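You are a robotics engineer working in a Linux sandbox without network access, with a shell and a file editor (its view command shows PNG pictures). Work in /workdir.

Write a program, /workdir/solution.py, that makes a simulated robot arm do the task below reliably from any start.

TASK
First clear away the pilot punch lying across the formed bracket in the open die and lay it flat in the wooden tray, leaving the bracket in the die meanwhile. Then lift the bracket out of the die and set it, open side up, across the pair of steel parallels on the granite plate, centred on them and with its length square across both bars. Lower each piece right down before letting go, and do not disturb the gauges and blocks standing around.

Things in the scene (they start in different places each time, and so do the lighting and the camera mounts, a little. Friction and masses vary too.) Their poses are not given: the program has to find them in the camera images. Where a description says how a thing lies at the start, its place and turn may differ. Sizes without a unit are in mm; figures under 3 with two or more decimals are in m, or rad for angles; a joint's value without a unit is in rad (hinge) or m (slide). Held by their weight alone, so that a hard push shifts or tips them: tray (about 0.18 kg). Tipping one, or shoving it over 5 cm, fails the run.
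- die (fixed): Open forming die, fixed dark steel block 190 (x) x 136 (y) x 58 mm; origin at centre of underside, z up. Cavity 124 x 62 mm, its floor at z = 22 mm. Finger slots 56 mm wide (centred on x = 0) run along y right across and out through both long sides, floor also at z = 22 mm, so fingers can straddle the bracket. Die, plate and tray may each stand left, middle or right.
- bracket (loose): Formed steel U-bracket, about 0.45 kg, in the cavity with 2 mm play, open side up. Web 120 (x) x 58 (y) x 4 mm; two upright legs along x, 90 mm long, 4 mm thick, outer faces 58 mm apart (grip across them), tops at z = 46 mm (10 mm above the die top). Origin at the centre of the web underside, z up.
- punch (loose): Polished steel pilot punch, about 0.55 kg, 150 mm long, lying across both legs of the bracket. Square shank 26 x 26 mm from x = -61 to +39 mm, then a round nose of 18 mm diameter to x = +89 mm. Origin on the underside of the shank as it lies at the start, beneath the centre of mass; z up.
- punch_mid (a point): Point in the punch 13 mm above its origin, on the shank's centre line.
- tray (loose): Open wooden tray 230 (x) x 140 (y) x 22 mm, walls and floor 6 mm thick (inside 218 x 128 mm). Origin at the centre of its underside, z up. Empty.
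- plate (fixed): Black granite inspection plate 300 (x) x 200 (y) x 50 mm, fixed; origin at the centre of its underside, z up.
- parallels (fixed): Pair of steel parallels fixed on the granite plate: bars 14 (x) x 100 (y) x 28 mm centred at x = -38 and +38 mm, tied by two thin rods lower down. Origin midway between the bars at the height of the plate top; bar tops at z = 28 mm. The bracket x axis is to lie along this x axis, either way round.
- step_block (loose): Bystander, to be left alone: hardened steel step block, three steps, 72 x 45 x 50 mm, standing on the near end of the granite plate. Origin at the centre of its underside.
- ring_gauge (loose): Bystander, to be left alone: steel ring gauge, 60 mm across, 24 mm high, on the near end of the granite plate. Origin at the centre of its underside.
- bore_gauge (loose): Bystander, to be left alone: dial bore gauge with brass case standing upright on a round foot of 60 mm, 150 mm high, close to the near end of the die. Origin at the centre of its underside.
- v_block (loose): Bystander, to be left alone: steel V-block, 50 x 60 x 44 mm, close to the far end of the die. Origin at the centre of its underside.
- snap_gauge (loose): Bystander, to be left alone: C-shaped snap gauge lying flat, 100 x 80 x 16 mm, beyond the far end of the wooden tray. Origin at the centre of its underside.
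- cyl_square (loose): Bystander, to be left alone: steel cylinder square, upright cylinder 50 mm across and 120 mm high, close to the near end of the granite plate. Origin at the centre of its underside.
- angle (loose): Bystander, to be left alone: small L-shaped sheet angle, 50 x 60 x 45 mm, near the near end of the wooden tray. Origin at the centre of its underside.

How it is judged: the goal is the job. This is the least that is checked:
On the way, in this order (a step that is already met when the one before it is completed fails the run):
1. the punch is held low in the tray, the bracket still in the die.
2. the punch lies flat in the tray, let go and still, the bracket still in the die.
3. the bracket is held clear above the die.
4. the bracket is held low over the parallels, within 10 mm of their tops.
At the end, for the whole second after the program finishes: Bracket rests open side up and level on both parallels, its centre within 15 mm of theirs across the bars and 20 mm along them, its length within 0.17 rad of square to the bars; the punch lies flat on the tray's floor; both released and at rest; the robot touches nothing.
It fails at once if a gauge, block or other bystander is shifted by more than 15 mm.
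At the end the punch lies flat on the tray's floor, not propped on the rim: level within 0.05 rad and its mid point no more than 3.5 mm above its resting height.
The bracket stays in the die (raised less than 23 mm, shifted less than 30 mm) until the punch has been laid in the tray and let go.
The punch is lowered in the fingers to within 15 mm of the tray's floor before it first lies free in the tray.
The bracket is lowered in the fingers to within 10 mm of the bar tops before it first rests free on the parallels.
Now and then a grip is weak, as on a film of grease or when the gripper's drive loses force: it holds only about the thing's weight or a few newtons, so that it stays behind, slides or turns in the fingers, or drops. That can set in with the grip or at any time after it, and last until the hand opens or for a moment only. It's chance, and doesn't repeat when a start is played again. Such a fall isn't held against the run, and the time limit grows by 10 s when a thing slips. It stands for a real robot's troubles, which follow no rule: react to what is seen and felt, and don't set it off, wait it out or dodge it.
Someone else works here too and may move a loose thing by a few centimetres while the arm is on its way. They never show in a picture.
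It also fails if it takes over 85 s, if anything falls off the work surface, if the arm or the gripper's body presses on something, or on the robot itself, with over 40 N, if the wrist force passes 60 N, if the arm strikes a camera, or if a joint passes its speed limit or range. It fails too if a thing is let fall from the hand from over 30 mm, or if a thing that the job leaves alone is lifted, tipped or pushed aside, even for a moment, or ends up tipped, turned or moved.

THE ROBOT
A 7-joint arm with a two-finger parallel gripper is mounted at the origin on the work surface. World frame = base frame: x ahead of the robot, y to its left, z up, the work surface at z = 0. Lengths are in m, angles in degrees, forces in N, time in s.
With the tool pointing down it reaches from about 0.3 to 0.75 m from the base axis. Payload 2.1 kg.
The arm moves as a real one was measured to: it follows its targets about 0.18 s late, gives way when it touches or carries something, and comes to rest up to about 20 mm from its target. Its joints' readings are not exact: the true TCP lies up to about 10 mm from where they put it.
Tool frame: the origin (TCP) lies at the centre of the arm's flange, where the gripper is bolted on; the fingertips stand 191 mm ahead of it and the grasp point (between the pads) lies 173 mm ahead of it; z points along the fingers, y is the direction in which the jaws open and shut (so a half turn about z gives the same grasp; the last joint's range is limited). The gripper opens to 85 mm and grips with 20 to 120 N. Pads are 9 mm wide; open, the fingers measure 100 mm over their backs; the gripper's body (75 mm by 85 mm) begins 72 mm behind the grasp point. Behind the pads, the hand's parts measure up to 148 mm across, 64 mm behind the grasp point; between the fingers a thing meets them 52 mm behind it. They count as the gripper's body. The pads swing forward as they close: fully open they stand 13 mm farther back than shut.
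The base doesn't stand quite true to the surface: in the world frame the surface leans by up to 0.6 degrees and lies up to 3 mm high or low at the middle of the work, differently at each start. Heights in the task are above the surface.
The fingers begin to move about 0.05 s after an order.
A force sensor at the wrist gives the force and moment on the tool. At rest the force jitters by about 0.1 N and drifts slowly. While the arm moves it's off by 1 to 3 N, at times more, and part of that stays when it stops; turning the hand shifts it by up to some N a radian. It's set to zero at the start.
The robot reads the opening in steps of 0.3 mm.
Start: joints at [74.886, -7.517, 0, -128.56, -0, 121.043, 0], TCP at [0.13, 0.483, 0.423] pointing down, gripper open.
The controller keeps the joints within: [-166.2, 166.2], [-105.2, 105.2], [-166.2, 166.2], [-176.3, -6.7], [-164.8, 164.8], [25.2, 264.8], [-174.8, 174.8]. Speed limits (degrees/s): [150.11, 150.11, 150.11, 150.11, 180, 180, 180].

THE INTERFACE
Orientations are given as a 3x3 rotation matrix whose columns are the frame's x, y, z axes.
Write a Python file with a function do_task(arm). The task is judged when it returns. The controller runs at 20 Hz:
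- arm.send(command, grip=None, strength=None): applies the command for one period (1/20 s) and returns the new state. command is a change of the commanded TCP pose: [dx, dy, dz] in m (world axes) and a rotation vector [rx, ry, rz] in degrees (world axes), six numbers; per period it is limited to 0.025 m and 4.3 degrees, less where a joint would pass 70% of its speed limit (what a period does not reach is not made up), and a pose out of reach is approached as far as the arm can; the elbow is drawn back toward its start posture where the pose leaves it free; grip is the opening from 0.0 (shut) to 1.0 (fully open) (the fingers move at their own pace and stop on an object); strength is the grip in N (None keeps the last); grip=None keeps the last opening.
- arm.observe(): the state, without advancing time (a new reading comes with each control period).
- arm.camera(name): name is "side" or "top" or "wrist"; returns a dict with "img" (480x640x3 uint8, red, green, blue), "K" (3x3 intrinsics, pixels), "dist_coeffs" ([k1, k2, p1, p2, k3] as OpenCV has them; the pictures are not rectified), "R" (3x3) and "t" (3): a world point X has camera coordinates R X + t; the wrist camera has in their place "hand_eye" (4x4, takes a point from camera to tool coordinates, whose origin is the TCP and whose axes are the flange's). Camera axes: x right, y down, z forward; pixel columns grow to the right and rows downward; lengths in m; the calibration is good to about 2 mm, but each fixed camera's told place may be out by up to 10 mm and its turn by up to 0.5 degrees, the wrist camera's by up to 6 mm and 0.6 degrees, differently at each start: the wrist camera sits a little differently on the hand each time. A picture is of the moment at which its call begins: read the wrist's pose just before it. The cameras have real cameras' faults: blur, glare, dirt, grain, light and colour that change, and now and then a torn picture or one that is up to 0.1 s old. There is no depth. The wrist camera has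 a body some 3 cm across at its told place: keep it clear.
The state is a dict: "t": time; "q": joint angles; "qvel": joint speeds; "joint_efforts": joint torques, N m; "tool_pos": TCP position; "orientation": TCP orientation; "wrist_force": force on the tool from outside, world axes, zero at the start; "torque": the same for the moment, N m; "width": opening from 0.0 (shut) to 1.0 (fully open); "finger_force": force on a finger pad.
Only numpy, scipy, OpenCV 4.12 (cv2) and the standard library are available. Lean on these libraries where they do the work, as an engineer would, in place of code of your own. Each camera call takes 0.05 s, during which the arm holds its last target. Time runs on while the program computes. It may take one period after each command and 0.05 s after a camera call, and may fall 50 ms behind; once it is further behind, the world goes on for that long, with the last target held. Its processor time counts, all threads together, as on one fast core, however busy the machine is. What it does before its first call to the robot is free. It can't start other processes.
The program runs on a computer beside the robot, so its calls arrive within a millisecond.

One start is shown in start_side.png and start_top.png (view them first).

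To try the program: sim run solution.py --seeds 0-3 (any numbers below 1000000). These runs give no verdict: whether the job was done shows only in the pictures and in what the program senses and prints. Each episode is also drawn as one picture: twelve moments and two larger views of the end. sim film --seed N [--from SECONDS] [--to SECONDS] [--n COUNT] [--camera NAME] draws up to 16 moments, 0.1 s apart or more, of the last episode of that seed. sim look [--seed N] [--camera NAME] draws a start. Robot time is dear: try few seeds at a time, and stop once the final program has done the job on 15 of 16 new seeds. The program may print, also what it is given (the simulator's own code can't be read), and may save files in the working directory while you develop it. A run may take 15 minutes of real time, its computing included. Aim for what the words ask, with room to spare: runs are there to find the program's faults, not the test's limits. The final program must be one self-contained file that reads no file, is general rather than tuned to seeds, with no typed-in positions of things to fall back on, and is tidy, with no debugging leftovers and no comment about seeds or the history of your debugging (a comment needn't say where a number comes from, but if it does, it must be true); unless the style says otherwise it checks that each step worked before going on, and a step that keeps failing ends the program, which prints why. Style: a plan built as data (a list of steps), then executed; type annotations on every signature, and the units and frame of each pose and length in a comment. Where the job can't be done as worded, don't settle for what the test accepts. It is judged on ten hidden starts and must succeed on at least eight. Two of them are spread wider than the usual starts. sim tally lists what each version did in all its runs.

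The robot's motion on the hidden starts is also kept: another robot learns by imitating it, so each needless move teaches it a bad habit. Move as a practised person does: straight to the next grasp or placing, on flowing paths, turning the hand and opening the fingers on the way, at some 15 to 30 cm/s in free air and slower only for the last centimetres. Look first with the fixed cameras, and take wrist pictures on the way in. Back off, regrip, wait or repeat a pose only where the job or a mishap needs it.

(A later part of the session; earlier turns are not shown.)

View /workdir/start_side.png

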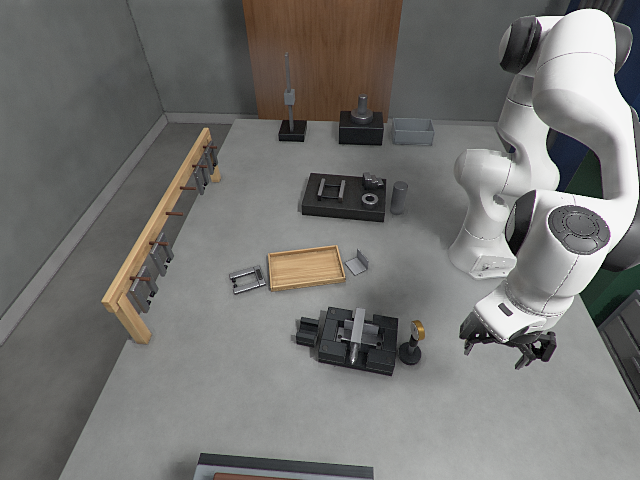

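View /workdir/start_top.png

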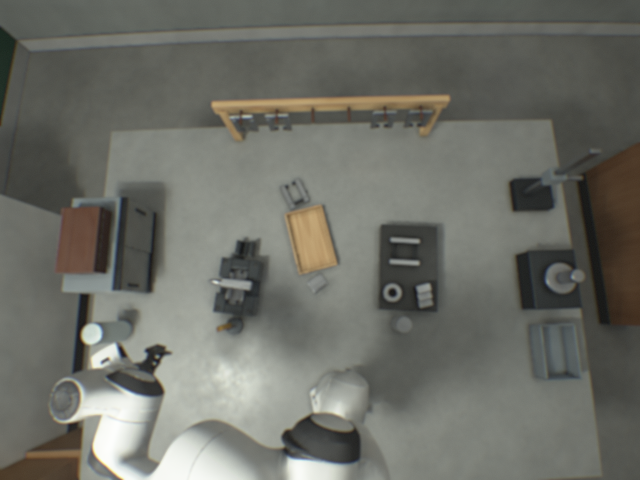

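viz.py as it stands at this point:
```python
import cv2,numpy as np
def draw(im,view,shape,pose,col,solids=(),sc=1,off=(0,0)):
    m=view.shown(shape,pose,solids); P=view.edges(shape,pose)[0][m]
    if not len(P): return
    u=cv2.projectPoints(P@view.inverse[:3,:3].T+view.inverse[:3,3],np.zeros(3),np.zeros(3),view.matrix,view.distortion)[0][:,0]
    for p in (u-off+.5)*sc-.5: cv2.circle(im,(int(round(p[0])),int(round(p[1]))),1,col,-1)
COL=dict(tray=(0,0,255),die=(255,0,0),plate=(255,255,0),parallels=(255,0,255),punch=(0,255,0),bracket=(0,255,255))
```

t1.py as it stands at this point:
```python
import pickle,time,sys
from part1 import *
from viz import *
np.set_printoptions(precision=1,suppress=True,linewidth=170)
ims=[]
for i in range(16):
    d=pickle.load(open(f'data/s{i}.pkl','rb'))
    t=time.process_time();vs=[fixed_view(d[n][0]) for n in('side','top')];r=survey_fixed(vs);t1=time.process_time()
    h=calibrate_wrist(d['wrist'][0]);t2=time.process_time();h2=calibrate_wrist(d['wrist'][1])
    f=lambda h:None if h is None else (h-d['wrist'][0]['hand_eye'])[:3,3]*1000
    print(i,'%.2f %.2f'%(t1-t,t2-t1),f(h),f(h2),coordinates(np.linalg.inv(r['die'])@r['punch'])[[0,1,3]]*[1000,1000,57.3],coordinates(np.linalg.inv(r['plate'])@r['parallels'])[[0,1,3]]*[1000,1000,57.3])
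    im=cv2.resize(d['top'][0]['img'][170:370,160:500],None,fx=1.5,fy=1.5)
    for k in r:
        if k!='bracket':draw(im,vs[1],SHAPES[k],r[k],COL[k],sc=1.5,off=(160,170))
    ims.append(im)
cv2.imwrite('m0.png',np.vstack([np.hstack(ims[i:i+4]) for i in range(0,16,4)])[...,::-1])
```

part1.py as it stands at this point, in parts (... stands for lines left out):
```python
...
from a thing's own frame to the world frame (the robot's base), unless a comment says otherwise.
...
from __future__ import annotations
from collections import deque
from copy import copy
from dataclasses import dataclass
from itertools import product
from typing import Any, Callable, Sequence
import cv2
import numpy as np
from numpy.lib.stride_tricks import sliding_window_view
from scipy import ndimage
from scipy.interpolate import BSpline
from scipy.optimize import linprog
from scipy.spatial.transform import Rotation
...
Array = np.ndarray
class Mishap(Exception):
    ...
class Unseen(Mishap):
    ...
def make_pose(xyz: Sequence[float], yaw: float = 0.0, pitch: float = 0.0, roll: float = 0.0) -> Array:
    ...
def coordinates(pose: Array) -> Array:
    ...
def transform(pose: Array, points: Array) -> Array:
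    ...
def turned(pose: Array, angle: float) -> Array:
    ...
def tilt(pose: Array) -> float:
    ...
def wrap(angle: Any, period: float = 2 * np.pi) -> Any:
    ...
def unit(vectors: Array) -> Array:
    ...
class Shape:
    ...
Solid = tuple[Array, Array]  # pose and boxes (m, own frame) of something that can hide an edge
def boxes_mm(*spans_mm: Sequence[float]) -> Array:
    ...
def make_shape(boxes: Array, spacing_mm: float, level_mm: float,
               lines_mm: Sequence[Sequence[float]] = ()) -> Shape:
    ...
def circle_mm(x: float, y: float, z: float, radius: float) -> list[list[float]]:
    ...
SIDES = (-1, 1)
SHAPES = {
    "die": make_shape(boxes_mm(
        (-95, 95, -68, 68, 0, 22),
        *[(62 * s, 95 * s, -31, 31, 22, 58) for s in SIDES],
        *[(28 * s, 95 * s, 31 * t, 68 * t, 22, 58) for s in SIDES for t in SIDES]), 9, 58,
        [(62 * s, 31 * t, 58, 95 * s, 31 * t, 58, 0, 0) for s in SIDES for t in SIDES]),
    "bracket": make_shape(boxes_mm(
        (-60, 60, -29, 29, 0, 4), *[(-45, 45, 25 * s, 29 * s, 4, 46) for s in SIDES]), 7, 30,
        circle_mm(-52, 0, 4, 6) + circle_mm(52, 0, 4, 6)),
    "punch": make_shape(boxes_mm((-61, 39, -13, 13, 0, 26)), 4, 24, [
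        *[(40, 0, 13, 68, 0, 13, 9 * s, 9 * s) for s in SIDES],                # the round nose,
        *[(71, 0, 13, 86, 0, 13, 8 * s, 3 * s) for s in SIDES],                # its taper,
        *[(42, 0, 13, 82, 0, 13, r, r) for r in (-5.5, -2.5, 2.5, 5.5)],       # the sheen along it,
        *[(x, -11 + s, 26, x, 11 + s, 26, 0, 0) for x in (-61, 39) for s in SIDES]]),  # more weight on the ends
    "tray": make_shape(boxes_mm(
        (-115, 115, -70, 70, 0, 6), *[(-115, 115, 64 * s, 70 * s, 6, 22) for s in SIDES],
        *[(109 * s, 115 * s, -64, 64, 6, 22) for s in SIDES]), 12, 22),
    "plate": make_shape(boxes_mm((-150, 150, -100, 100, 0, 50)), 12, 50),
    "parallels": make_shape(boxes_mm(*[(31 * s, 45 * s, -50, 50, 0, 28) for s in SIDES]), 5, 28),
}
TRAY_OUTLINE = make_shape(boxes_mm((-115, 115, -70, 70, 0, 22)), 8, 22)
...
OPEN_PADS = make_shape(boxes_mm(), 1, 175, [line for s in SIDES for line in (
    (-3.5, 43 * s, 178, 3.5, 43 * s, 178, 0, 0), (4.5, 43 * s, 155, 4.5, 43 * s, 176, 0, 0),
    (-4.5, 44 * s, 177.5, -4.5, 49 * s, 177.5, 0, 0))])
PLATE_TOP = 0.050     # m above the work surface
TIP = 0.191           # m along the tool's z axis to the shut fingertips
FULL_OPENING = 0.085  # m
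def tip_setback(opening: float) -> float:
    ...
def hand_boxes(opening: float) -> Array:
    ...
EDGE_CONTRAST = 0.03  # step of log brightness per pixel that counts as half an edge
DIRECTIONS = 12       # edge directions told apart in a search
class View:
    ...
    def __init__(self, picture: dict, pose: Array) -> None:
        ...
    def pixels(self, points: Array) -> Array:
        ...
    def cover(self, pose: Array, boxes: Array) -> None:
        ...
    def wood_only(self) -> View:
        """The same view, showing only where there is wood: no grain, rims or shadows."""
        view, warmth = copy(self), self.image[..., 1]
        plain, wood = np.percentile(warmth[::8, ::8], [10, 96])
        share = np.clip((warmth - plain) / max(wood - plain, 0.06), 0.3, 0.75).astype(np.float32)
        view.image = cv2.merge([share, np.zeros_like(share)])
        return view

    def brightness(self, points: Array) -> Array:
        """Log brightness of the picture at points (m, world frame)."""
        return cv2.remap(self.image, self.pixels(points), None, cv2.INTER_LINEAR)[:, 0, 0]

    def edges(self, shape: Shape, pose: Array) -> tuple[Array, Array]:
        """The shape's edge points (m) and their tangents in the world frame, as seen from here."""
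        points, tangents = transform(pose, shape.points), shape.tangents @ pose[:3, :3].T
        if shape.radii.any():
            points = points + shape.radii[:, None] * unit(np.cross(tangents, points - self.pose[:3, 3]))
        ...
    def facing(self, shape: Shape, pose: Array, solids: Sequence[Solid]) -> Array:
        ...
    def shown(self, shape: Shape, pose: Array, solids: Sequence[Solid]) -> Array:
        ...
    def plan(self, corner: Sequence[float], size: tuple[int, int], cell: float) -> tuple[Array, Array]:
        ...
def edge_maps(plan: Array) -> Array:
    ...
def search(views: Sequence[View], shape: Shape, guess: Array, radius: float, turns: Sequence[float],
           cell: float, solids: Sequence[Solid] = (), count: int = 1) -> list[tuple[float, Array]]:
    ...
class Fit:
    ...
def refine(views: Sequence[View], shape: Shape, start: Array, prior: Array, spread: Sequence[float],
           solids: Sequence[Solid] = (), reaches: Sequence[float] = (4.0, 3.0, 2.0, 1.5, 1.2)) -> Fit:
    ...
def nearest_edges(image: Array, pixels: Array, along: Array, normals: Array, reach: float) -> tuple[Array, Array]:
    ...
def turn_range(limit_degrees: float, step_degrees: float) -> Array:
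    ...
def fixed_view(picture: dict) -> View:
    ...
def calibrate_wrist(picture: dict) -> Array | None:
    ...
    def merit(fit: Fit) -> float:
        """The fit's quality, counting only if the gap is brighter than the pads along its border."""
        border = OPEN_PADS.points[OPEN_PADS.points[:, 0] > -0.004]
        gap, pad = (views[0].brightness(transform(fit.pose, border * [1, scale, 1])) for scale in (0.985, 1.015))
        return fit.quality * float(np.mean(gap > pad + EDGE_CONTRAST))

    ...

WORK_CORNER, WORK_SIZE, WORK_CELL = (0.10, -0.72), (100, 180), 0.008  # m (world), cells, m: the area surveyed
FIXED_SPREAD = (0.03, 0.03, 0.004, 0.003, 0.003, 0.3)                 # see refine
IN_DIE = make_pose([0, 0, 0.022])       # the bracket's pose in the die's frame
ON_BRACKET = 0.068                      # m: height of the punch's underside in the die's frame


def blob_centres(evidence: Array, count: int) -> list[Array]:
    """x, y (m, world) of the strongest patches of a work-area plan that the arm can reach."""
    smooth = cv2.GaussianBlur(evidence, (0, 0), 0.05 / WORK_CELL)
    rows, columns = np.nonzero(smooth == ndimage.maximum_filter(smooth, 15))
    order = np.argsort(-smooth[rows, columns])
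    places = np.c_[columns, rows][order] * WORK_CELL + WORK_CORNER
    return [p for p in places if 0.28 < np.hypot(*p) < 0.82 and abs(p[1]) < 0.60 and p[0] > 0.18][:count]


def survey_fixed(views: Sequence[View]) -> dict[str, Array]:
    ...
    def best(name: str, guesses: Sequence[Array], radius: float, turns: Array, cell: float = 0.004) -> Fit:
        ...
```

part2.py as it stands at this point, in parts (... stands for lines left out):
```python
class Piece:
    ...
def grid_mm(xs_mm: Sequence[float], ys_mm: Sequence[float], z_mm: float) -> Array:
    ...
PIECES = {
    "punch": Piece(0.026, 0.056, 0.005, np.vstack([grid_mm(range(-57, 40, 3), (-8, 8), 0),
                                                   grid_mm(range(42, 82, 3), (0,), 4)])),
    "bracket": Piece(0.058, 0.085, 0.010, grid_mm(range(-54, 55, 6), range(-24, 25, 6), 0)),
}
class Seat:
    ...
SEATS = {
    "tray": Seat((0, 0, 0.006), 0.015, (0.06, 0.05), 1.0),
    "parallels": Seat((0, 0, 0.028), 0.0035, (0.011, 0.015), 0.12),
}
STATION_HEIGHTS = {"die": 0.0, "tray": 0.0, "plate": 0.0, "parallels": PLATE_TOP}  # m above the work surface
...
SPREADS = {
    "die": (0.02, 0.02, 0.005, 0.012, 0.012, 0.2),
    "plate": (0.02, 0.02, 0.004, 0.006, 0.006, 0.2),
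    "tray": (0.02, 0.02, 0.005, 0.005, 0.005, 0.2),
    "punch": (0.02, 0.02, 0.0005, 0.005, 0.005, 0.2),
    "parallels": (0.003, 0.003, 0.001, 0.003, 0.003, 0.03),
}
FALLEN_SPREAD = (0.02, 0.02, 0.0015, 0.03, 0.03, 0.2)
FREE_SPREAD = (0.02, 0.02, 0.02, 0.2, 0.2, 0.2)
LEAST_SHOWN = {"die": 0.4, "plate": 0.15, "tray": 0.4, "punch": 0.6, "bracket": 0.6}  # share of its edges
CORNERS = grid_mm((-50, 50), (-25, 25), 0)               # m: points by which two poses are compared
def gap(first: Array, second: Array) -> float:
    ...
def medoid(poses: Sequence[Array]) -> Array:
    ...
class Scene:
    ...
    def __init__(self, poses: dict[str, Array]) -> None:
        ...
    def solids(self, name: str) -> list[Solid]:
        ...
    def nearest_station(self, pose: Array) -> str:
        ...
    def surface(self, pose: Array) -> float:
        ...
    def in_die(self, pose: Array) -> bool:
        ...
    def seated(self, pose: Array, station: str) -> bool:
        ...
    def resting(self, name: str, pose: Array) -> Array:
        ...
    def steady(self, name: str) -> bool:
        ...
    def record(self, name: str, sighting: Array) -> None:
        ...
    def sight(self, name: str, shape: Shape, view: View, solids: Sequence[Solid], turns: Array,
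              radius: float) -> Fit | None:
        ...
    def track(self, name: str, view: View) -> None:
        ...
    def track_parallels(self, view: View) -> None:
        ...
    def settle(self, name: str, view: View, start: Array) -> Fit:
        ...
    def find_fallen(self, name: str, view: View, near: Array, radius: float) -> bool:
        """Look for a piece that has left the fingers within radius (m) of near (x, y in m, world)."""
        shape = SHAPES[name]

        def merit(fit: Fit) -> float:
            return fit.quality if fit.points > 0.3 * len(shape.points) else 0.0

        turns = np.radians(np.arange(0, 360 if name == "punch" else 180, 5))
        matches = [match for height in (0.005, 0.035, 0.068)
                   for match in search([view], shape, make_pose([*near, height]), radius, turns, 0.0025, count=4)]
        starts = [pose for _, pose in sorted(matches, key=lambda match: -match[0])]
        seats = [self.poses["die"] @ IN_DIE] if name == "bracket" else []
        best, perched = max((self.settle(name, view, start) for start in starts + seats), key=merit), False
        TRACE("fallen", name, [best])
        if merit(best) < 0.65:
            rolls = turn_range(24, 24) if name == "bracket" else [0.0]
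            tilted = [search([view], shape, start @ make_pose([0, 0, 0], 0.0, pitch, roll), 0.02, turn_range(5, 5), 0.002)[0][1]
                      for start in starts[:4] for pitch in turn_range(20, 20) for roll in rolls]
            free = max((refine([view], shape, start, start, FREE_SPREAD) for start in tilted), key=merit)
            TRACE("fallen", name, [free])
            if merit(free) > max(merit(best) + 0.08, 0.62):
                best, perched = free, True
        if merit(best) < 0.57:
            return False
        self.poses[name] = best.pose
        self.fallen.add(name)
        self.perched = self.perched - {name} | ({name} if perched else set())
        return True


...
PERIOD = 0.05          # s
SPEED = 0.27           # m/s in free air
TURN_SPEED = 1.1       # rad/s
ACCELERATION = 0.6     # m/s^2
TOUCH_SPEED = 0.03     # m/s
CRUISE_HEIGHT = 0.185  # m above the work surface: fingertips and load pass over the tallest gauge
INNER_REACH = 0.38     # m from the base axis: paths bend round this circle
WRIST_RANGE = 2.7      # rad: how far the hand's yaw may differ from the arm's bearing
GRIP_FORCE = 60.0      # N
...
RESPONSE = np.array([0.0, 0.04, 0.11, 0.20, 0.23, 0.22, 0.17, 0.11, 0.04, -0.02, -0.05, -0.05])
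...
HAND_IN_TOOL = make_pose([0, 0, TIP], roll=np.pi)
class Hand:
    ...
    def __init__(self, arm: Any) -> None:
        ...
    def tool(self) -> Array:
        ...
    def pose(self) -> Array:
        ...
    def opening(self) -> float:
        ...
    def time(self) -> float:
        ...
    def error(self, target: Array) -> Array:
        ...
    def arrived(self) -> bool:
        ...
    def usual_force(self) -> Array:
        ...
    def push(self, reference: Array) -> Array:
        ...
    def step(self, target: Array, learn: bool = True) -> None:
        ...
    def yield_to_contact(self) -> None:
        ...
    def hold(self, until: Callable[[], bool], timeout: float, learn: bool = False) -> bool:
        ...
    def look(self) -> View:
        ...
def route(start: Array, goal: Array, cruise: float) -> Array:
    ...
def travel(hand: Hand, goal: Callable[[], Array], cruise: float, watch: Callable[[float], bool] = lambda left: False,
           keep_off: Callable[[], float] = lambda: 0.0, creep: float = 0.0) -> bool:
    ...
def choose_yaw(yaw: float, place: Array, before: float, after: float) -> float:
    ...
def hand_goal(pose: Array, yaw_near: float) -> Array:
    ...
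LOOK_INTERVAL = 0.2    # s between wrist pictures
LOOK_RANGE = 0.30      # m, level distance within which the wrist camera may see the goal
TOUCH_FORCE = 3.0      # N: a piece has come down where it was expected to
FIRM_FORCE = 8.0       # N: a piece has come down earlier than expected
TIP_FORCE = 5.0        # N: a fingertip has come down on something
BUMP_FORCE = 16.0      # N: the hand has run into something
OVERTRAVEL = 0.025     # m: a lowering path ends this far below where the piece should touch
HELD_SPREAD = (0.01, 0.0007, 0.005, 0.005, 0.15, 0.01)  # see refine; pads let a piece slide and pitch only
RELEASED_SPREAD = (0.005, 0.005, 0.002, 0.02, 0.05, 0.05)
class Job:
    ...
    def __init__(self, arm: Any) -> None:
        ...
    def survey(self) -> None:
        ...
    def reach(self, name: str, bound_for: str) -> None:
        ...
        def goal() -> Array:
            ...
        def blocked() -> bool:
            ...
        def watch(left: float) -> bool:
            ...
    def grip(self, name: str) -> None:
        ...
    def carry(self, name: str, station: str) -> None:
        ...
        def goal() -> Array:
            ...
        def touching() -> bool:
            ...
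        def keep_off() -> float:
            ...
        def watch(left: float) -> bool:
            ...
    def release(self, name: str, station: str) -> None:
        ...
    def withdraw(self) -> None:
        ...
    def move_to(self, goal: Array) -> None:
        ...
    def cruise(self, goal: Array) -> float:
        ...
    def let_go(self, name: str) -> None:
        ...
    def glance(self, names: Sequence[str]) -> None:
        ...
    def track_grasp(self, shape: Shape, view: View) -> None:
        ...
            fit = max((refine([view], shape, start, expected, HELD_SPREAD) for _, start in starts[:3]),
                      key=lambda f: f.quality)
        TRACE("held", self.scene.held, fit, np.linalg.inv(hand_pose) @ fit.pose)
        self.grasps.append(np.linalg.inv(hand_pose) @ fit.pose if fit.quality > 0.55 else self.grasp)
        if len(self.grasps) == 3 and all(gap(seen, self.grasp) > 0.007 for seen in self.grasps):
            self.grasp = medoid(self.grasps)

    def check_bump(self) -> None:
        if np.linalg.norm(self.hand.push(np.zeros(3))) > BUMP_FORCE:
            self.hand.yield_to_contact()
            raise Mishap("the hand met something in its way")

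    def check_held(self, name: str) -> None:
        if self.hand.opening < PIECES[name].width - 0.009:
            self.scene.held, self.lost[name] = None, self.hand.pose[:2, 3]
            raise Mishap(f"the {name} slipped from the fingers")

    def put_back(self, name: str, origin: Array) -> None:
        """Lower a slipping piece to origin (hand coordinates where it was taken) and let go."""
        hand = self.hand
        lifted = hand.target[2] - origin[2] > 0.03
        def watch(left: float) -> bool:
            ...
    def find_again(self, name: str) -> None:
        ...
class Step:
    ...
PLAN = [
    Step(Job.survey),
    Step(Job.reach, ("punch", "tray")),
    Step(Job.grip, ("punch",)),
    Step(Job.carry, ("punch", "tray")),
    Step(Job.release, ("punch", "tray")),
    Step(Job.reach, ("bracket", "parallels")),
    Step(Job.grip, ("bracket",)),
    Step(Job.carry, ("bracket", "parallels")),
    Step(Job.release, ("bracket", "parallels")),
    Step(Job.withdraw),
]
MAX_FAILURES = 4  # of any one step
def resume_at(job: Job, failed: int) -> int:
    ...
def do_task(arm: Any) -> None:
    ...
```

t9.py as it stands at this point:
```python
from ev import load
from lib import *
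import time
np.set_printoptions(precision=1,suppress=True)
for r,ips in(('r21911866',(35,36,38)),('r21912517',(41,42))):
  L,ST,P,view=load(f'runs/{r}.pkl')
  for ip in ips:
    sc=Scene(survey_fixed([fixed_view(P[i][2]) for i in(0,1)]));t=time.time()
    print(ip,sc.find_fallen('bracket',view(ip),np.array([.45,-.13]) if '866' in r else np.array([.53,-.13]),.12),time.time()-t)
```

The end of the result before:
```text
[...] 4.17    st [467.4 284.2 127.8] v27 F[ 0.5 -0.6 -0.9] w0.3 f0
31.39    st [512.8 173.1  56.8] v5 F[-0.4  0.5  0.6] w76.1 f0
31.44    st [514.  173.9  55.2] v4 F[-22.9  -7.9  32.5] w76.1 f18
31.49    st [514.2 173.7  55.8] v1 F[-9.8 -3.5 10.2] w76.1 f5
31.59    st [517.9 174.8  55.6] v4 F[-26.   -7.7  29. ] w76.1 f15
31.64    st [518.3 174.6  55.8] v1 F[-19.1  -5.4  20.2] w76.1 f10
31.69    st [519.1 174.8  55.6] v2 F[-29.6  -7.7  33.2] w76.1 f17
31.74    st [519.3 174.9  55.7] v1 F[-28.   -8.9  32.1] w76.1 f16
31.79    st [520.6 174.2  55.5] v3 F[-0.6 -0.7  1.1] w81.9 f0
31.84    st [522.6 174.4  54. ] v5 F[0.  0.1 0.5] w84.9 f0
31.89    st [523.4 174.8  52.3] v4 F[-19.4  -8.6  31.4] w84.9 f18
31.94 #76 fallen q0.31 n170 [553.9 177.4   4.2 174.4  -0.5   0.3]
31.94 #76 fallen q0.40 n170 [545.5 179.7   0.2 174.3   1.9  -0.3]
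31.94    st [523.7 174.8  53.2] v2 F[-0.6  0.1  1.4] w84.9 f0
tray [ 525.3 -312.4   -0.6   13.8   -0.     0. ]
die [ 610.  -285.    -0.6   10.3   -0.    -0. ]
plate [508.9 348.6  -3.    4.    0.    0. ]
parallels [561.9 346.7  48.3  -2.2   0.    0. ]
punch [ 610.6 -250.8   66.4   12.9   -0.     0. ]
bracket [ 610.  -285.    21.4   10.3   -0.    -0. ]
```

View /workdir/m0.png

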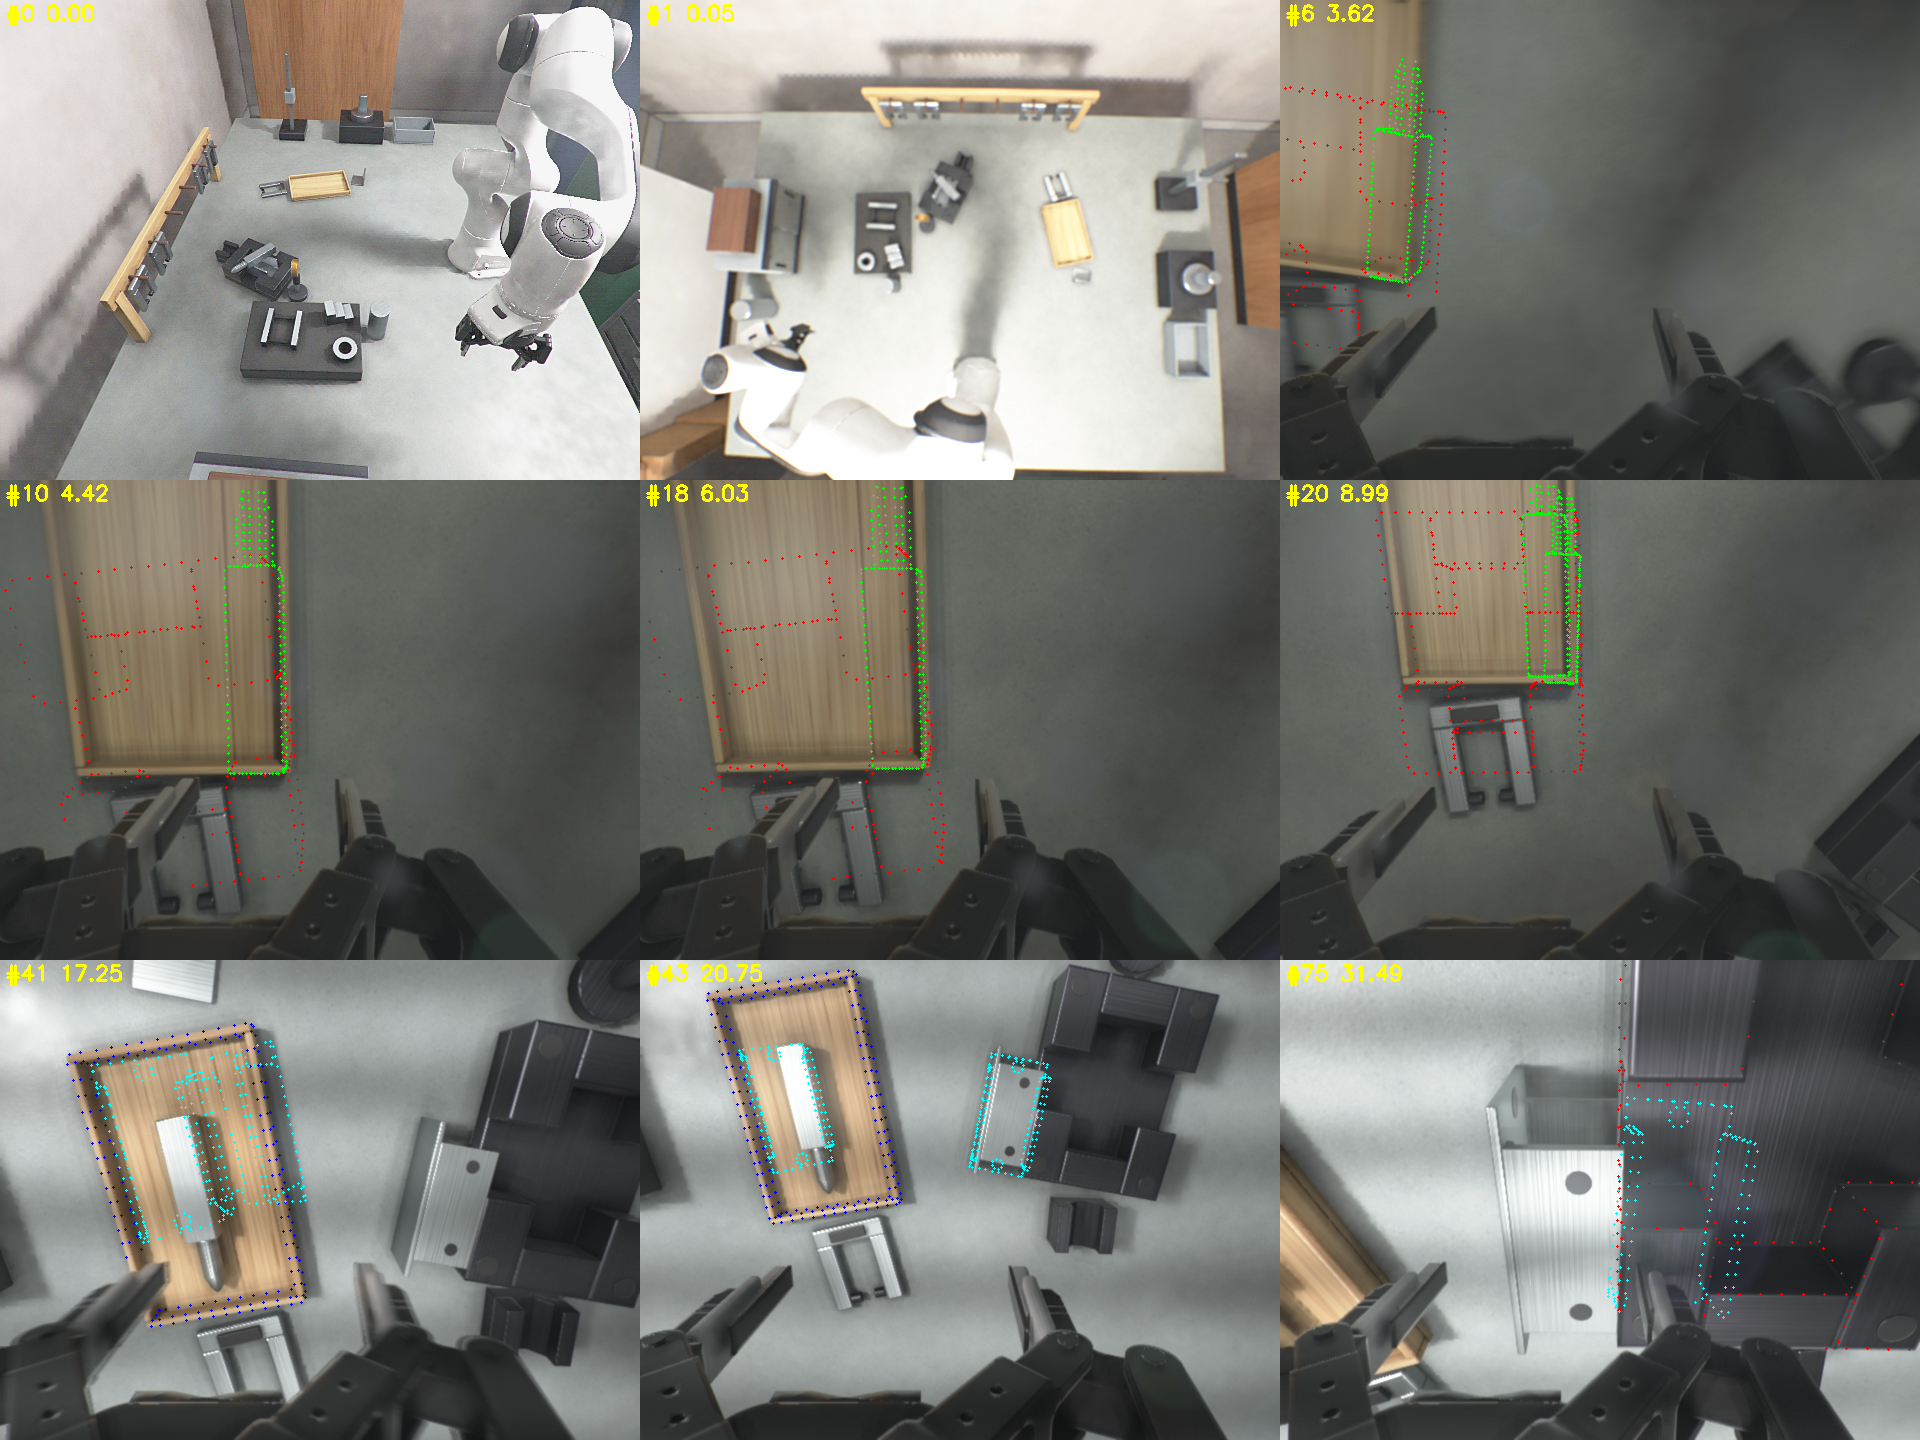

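```bash
cd /workdir; python3 - <<'E'
def sub(s,a,b,new):
    i=s.index(a); j=s.index(b,i); return s[:i]+new+s[j:]
def rep(s,a,b):
    assert a in s,a
    return s.replace(a,b)
s=open('part1.py').read()
s=s[:s.index("def blob_centres")]+'''def patch_poses(evidence: Array, count: int) -> list[Array]:
    """Poses on the work surface at the strongest patches of a work-area plan within the arm's reach."""
    smooth = cv2.GaussianBlur(evidence, (0, 0), 0.05 / WORK_CELL)
    rows, columns = np.nonzero((smooth == ndimage.maximum_filter(smooth, 15)) & (smooth > 0.15))
    places = np.c_[columns, rows][np.argsort(-smooth[rows, columns])] * WORK_CELL + WORK_CORNER
    return [make_pose([x, y, 0]) for x, y in places if 0.28 < np.hypot(x, y) < 0.85 and abs(y) < 0.6 and x > 0.18][:count]


def locate(views: Sequence[View], name: str, guesses: Sequence[Array], radius: float, turns: Array,
           cell: float = 0.004) -> Array:
    """The pose of a part in the fixed views, within radius (m) and turns (rad) of one of the guesses."""
    score, start = max((search(views, SHAPES[name], guess, radius, turns, cell)[0] for guess in guesses),
                       key=lambda match: match[0], default=(0.0, np.eye(4)))
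    TRACE("locate", name, score)
    if score < 0.12:
        raise Mishap(f"the fixed cameras do not show the {name}")
    return refine(views, SHAPES[name], start, start, FIXED_SPREAD, reaches=(2.0, 1.5)).pose


def reconcile(views: Sequence[View], plate: Array) -> Array:
    """Shift the cameras, whose told places are a little out, to agree on the plate; returns its pose."""
    shape, agreed = SHAPES["plate"], plate.copy()
    places = [refine([view], shape, search([view], shape, plate, 0.024, [0.0], 0.004)[0][1], plate, FIXED_SPREAD).pose[:2, 3]
              for view in views]
    agreed[:2, 3] = np.mean(places, axis=0)
    for view, place in zip(views, places):
        view.pose[:2, 3] += agreed[:2, 3] - place
        view.inverse = np.linalg.inv(view.pose)
    return agreed


def survey_fixed(views: Sequence[View]) -> dict[str, Array]:
    """Poses of all the parts from the fixed cameras, good to a centimetre or two."""
    warm, dark = [], []
    for view in views:
        warmth = view.plan([*WORK_CORNER, 0.02], WORK_SIZE, WORK_CELL)[0][..., 1]
        warm.append(np.clip((warmth - np.median(warmth)) / 0.08, 0, 1))
        grey = cv2.medianBlur(view.plan([*WORK_CORNER, PLATE_TOP], WORK_SIZE, WORK_CELL)[0][..., 0].copy(), 3)
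        ground = cv2.morphologyEx(cv2.medianBlur(grey, 5), cv2.MORPH_CLOSE, np.ones((35, 35)))
        dark.append(np.clip((ground - grey) / 0.7, 0, 1))
    darkness = cv2.morphologyEx(np.prod(dark, axis=0) ** (1 / len(dark)), cv2.MORPH_CLOSE, np.ones((5, 5)))

    turns = turn_range(50, 5)
    plate = reconcile(views, locate(views, "plate", patch_poses(darkness, 3), 0.10, turns, 0.007))
    parallels = locate(views, "parallels", [plate @ make_pose([0.04, 0, PLATE_TOP])], 0.06, turns)
    tray = locate(views, "tray", patch_poses(np.mean(warm, axis=0), 1), 0.03, turns)
    # The die is the dark thing that is left when the plate and the tray are blanked out.
    for name, pose in (("plate", plate), ("tray", tray)):
        outline = (transform(pose, 1.1 * SHAPES[name].points)[:, :2] - WORK_CORNER) / WORK_CELL
        cv2.fillConvexPoly(darkness, cv2.convexHull(np.rint(outline).astype(np.int32)), 0)
    die = locate(views, "die", patch_poses(darkness, 2), 0.10, turns)
    punch = locate(views, "punch", [die @ make_pose([0, 0, ON_BRACKET])], 0.045, turn_range(176, 8))
    return {"tray": tray, "die": die, "plate": plate, "parallels": parallels, "punch": punch, "bracket": die @ IN_DIE}

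'''
s=rep(s,'''    def brightness(self, points: Array) -> Array:
        """Log brightness of the picture at points (m, world frame)."""
        return cv2.remap(self.image, self.pixels(points), None, cv2.INTER_LINEAR)[:, 0, 0]
''','''    def sample(self, points: Array) -> Array:
        """Rows of log brightness and of warmth in the picture at points (m, world frame)."""
        return cv2.remap(self.image, self.pixels(points), None, cv2.INTER_LINEAR)[:, 0].T
''')
s=rep(s,"views[0].brightness(transform(fit.pose, border * [1, scale, 1]))","views[0].sample(transform(fit.pose, border * [1, scale, 1]))[0]")
open('part1.py','w').write(s)
s=open('part2.py').read()
s=rep(s,"""        shape = SHAPES[name]

        def merit(fit: Fit) -> float:
            return fit.quality if fit.points > 0.3 * len(shape.points) else 0.0
""",'''        shape, plain = SHAPES[name], np.percentile(view.image[::8, ::8, 1], 20)

        def merit(fit: Fit) -> float:
            """The fit's quality, if enough of it shows and it is not the tray's wood that matches."""
            warmth = np.median(view.sample(transform(fit.pose, PIECES[name].underside + [0, 0, 0.02]))[1])
            return fit.quality if fit.points > 0.3 * len(shape.points) and warmth < plain + 0.12 else 0.0
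''')
s=rep(s,"max(merit(best) + 0.08, 0.62)","max(merit(best) + 0.1, 0.68)")
s=rep(s,"if merit(best) < 0.57","if merit(best) < 0.61")
s=sub(s,"    def check_bump","    def check_held",'''    def check_bump(self) -> None:
        hand = self.hand
        if np.linalg.norm(hand.push(np.zeros(3))) > BUMP_FORCE or np.linalg.norm(hand.forces[-1]) > 1.5 * BUMP_FORCE:
            hand.yield_to_contact()
            hand.step(hand.target + [0, 0, 0.006, 0, 0, 0], learn=False)
            self.move_to(hand.target + [0, 0, 0.02, 0, 0, 0])
            raise Mishap("the hand met something in its way")

''')
open('part2.py','w').write(s)
E
cat > probe2.py <<'E'
import pickle,time
def do_task(arm):
    d={n:[arm.camera(n)] for n in('side','top','wrist')}
    pickle.dump(d,open('/workdir/data/x%d.pkl'%int(time.time()*1e4%1e10),'wb'))
E
sim run probe2.py --seeds 100-139 | grep -c ran
cat > t1.py <<'E'
import pickle,time,sys,glob
import part1
from part1 import *
from viz import *
np.set_printoptions(precision=0,suppress=True,linewidth=170)
SC={};part1.TRACE=lambda k,n,s:SC.update({n[:3]:round(s,2)})
D=[pickle.load(open(f,'rb')) for f in sorted(glob.glob('data/x*.pkl'))+sorted(glob.glob('data/s*.pkl'))]
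for r in('r21929043','r21932378','r21929813'):
    P=pickle.load(open(f'runs/{r}.pkl','rb'))[2];D.insert(40,{n:[dict(p,img=cv2.imdecode(p['img'],1))] for n,s,p in P[:3]})
ims=[]
for i,d in enumerate(D):
    t=time.process_time();vs=[fixed_view(d[n][0]) for n in('side','top')]
    try:r=survey_fixed(vs)
    except Mishap as e: print(i,e,SC);r={}
    h=calibrate_wrist(d['wrist'][0])
    if r:print(i,'%.2f'%(time.process_time()-t),*SC.values(),None if h is None else (h-d['wrist'][0]['hand_eye'])[:3,3]*1000,coordinates(np.linalg.inv(r['die'])@r['punch'])[[0,1,3]]*[1000,1000,57.3],coordinates(np.linalg.inv(r['plate'])@r['parallels'])[[0,1,3]]*[1000,1000,57.3],np.array([coordinates(r[k])[3]*57.3 for k in('die','tray','plate')]))
    im=d['top'][0]['img'][160:370,160:500].copy()
    for k in r:
        if k!='bracket':
            m=im.copy();draw(m,vs[1],SHAPES[k],r[k],COL[k],off=(160,160));im=cv2.addWeighted(im,.6,m,.4,0)
    cv2.putText(im,str(i),(3,15),0,.6,(255,255,0),2);ims.append(im)
cv2.imwrite('m0.png',np.vstack([np.hstack(ims[i:i+6]) for i in range(0,48,6)])[...,::-1])
E
OMP_NUM_THREADS=1 python3 t1.py
```

View /workdir/m0.png

```text
40
0 0.15 0.69 0.58 0.43 0.28 0.43 [-2.  3. -1.] [-19.   4.  73.] [ 40.   8. -11.] [20. 15.  5.]
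1 0.15 0.46 0.64 0.47 0.25 0.41 [-3. -0. -0.] [  0.   4. 118.] [ 43.   7. -10.] [-26. -11.  15.]
2 0.17 0.51 0.4 0.59 0.24 0.38 [ 4.  1. -3.] [-16.   2. 113.] [63.  0. 20.] [-10.  -9.   4.]
3 0.16 0.54 0.49 0.52 0.24 0.37 [-2.  1.  1.] [-7.  2. 89.] [ 63. -37.  20.] [ 5. 10. -5.]
4 0.14 0.49 0.5 0.57 0.27 0.45 [2. 6. 0.] [  0.   3. 103.] [58. -7.  7.] [ 1. 14. -0.]
5 0.15 0.65 0.54 0.48 0.3 0.39 [1. 1. 1.] [-3. -1. 66.] [ 46.  -7. -14.] [ -4. -25. -11.]
6 0.14 0.68 0.54 0.55 0.29 0.41 [-2. -1.  1.] [11.  1. 74.] [62. 17. -8.] [-20.   4.  -3.]
7 0.14 0.57 0.51 0.51 0.26 0.33 [ 0.  2. -3.] [ -9. -13.  79.] [ 54. -22. -14.] [ 14. -15.  15.]
8 0.15 0.44 0.49 0.47 0.28 0.34 [-3.  1.  2.] [  9.   1. 107.] [ 66. -13. -19.] [ -0. -14.   6.]
9 0.14 0.57 0.52 0.58 0.32 0.38 [ 3.  6. -0.] [-4. -0. 69.] [ 49. -18.  -4.] [-10.   0.   0.]
10 0.17 0.61 0.56 0.61 0.3 0.49 [-3. -0. -4.] [-11.  -0.  65.] [48. 18. -7.] [-9.  4. 13.]
11 0.14 0.55 0.65 0.6 0.36 0.47 [-1.  2. -0.] [10. -5. 88.] [ 61. -19. -14.] [10. 11. 16.]
12 0.18 0.57 0.56 0.58 0.26 0.47 [2. 4. 1.] [-17.  -0. 103.] [ 51. -23.  -9.] [-26.  19. -10.]
13 0.18 0.6 0.57 0.56 0.25 0.46 [-1.  1. -4.] [ 18.  -3. 111.] [ 67. -18.  -6.] [ 11. -29.   0.]
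14 0.14 0.61 0.64 0.46 0.31 0.44 [ 6.  1. -1.] [ 10.  -6. 112.] [64. 11. 14.] [  6.   8. -11.]
15 0.18 0.6 0.53 0.54 0.3 0.49 [ 3.  0. -7.] [15.  2. 73.] [ 64.  -8. -13.] [ 19. -19.  -4.]
16 0.17 0.58 0.54 0.57 0.22 0.52 [ 3.  1. -6.] [ -6.  -1. 112.] [59. -4. 11.] [ -9. -10.  -4.]
17 0.18 0.58 0.6 0.52 0.22 0.45 [ 6. -3. -2.] [  6.   0. 106.] [46. 27. 14.] [ 25. -20.  -0.]
18 0.16 0.66 0.5 0.51 0.3 0.49 [ 2. -2. -2.] [  4.   4. 119.] [56. -8. -4.] [-16.  15.  14.]
19 0.15 0.6 0.61 0.42 0.22 0.33 [-5.  2.  1.] [-7. -8. 65.] [ 44. -18.   4.] [-20.  20. -16.]
20 0.17 0.53 0.52 0.45 0.26 0.45 [ 2. -2. -2.] [-17.  -4.  72.] [43. 18. -6.] [10.  0. -5.]
21 0.17 0.49 0.48 0.5 0.3 0.45 [-1.  2. -4.] [ 3. -6. 96.] [62. 21. -5.] [-16.   9. -15.]
22 0.16 0.47 0.55 0.59 0.22 0.37 [-0.  0.  2.] [-10.   4.  73.] [ 58.  22. -14.] [-19. -14.  -5.]
23 0.18 0.41 0.58 0.54 0.27 0.37 [4. 4. 2.] [ -8.   1. 102.] [48.  4.  1.] [ 5. 10. -4.]
24 0.17 0.67 0.5 0.54 0.29 0.43 [1. 3. 0.] [-15.  -3.  73.] [54. 25.  9.] [-16.  14.  13.]
25 0.16 0.43 0.67 0.59 0.24 0.42 [-3.  1. -4.] [-16. -17.  80.] [46. 25. -3.] [ 10. -20.   4.]
26 0.14 0.61 0.55 0.45 0.25 0.39 [-1. -1. -2.] [ 7. -1. 79.] [ 48.  20. -21.] [ 29. -21.  15.]
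27 0.17 0.51 0.67 0.53 0.27 0.52 [-1. -1. -3.] [-4. -3. 65.] [ 54. -13.   3.] [ 24. -20.  10.]
28 0.17 0.6 0.55 0.47 0.25 0.38 [-2. -2. -3.] [-7. -6. 82.] [ 45.  -7. -11.] [21. 26. -5.]
29 0.14 0.65 0.6 0.44 0.32 0.49 [-2.  6. -2.] [-6.  1. 64.] [ 50. -13. -11.] [-5. 15.  0.]
30 0.17 0.67 0.53 0.53 0.28 0.37 [ 5.  4. -1.] [-17.  -4. 119.] [ 50.  21. -21.] [-5. -9. 12.]
31 0.14 0.69 0.5 0.61 0.29 0.4 [ 3. -1. -3.] [-16.  -3.  79.] [ 61. -25.   9.] [-20.  11.   2.]
32 0.14 0.58 0.44 0.53 0.25 0.29 [5. 0. 1.] [ -9. -11. 114.] [ 42.  15. -18.] [ 4. 10. 11.]
33 0.16 0.62 0.55 0.47 0.32 0.49 [1. 3. 1.] [19. -8. 97.] [65. 22. -4.] [22. 25. 15.]
34 0.14 0.41 0.56 0.46 0.33 0.48 [ 4. -4. -4.] [-15.  -2.  66.] [ 61. -58.  -6.] [ 15. -10.   5.]
35 0.14 0.43 0.55 0.58 0.33 0.47 [-1. -1. -6.] [-8.  2. 81.] [ 60.  10. -10.] [ 27. -19.   0.]
36 0.17 0.64 0.51 0.42 0.26 0.41 [ 2. -4. -3.] [ -9.  -5. 114.] [58.  2.  1.] [ -6. -20. -10.]
37 0.17 0.64 0.58 0.49 0.26 0.43 [ 6.  3. -2.] [ -8.   8. 104.] [ 42. -18.  -4.] [ 9. 16. -5.]
38 0.17 0.61 0.46 0.53 0.25 0.31 [ 4. -5.  3.] [14.  2. 80.] [49. -9.  2.] [ 25. -14. -10.]
39 0.18 0.58 0.53 0.55 0.22 0.46 [-2. -1.  1.] [19. -7. 63.] [43.  7. 10.] [-25. -21.  -9.]
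40 0.17 0.56 0.5 0.38 0.3 0.44 [ 4. -0.  4.] [ 2. -5. 71.] [63. -9.  3.] [-7.  6.  4.]
41 0.16 0.47 0.56 0.58 0.35 0.36 [-3. -0.  2.] [-12.  -6. 119.] [ 55. -24.  10.] [-10.  10.  11.]
42 0.13 0.56 0.6 0.5 0.24 0.39 [-3.  1.  3.] [ 9. -1. 69.] [53. -6. -6.] [-24.  14.   4.]
43 0.17 0.6 0.53 0.54 0.28 0.33 [-3.  2.  1.] [-1.  4. 58.] [ 57.   9. -13.] [-26. -29.   6.]
44 0.17 0.6 0.61 0.56 0.29 0.42 [-2. -3. -0.] [ -5. -10. 105.] [64.  6.  7.] [25.  1. -5.]
45 0.17 0.57 0.53 0.5 0.27 0.41 [-3. -3. -4.] [11. -6. 73.] [ 57. -21.  17.] [-19.  -9.  11.]
46 0.18 0.5 0.57 0.59 0.26 0.33 [2. 0. 3.] [ 27.  20. -95.] [48. 15. 15.] [-16.   1. -14.]
47 0.18 0.45 0.55 0.51 0.28 0.47 [-4.  2. -3.] [  1.   2. 118.] [ 44.  -3. -20.] [-26.   0. -11.]
48 0.15 0.63 0.6 0.52 0.31 0.43 [0. 4. 2.] [-15.   5.  77.] [ 44. -17.  11.] [-14.  19. -16.]
49 0.15 0.54 0.59 0.55 0.28 0.42 [-2.  2.  1.] [ 19.  -4. 113.] [63. 14. 10.] [ 21. -25.   9.]
50 0.14 0.56 0.57 0.59 0.27 0.34 [ 1. -5.  3.] [-6. -2. 78.] [ 60. -13. -20.] [-25.  20.  -5.]
51 0.17 0.61 0.45 0.58 0.29 0.42 [-4.  2. -2.] [ 9.  0. 81.] [ 45. -22.   9.] [-24. -20. -15.]
52 0.14 0.52 0.57 0.65 0.28 0.39 [1. 1. 3.] [ 8.  3. 62.] [57. -7.  7.] [  5.   0. -10.]
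53 0.14 0.65 0.6 0.44 0.28 0.38 [ 5.  2. -3.] [ 0.  3. 90.] [41. 12.  0.] [-11. -15. -16.]
54 0.14 0.64 0.58 0.57 0.2 0.46 [ 1.  1. -5.] [ 19.  -5. 103.] [46. -5. 20.] [-25.  -1. -11.]
55 0.18 0.67 0.61 0.49 0.27 0.42 [0. 2. 4.] [12. -2. 71.] [55. -8. 18.] [-9. 20. -6.]
56 0.18 0.67 0.55 0.61 0.33 0.44 [-0. -1.  0.] [14. -0. 72.] [ 55.  -3. -19.] [-15. -11.  10.]
57 0.14 0.61 0.62 0.59 0.27 0.42 [-1. -2.  0.] [  3.   1. 114.] [ 51.   8. -16.] [ 16. -14.  -5.]
58 0.17 0.53 0.62 0.5 0.27 0.28 [1. 3. 1.] [ -3.   3. 103.] [50.  6. 14.] [ 16. -25.  15.]
```

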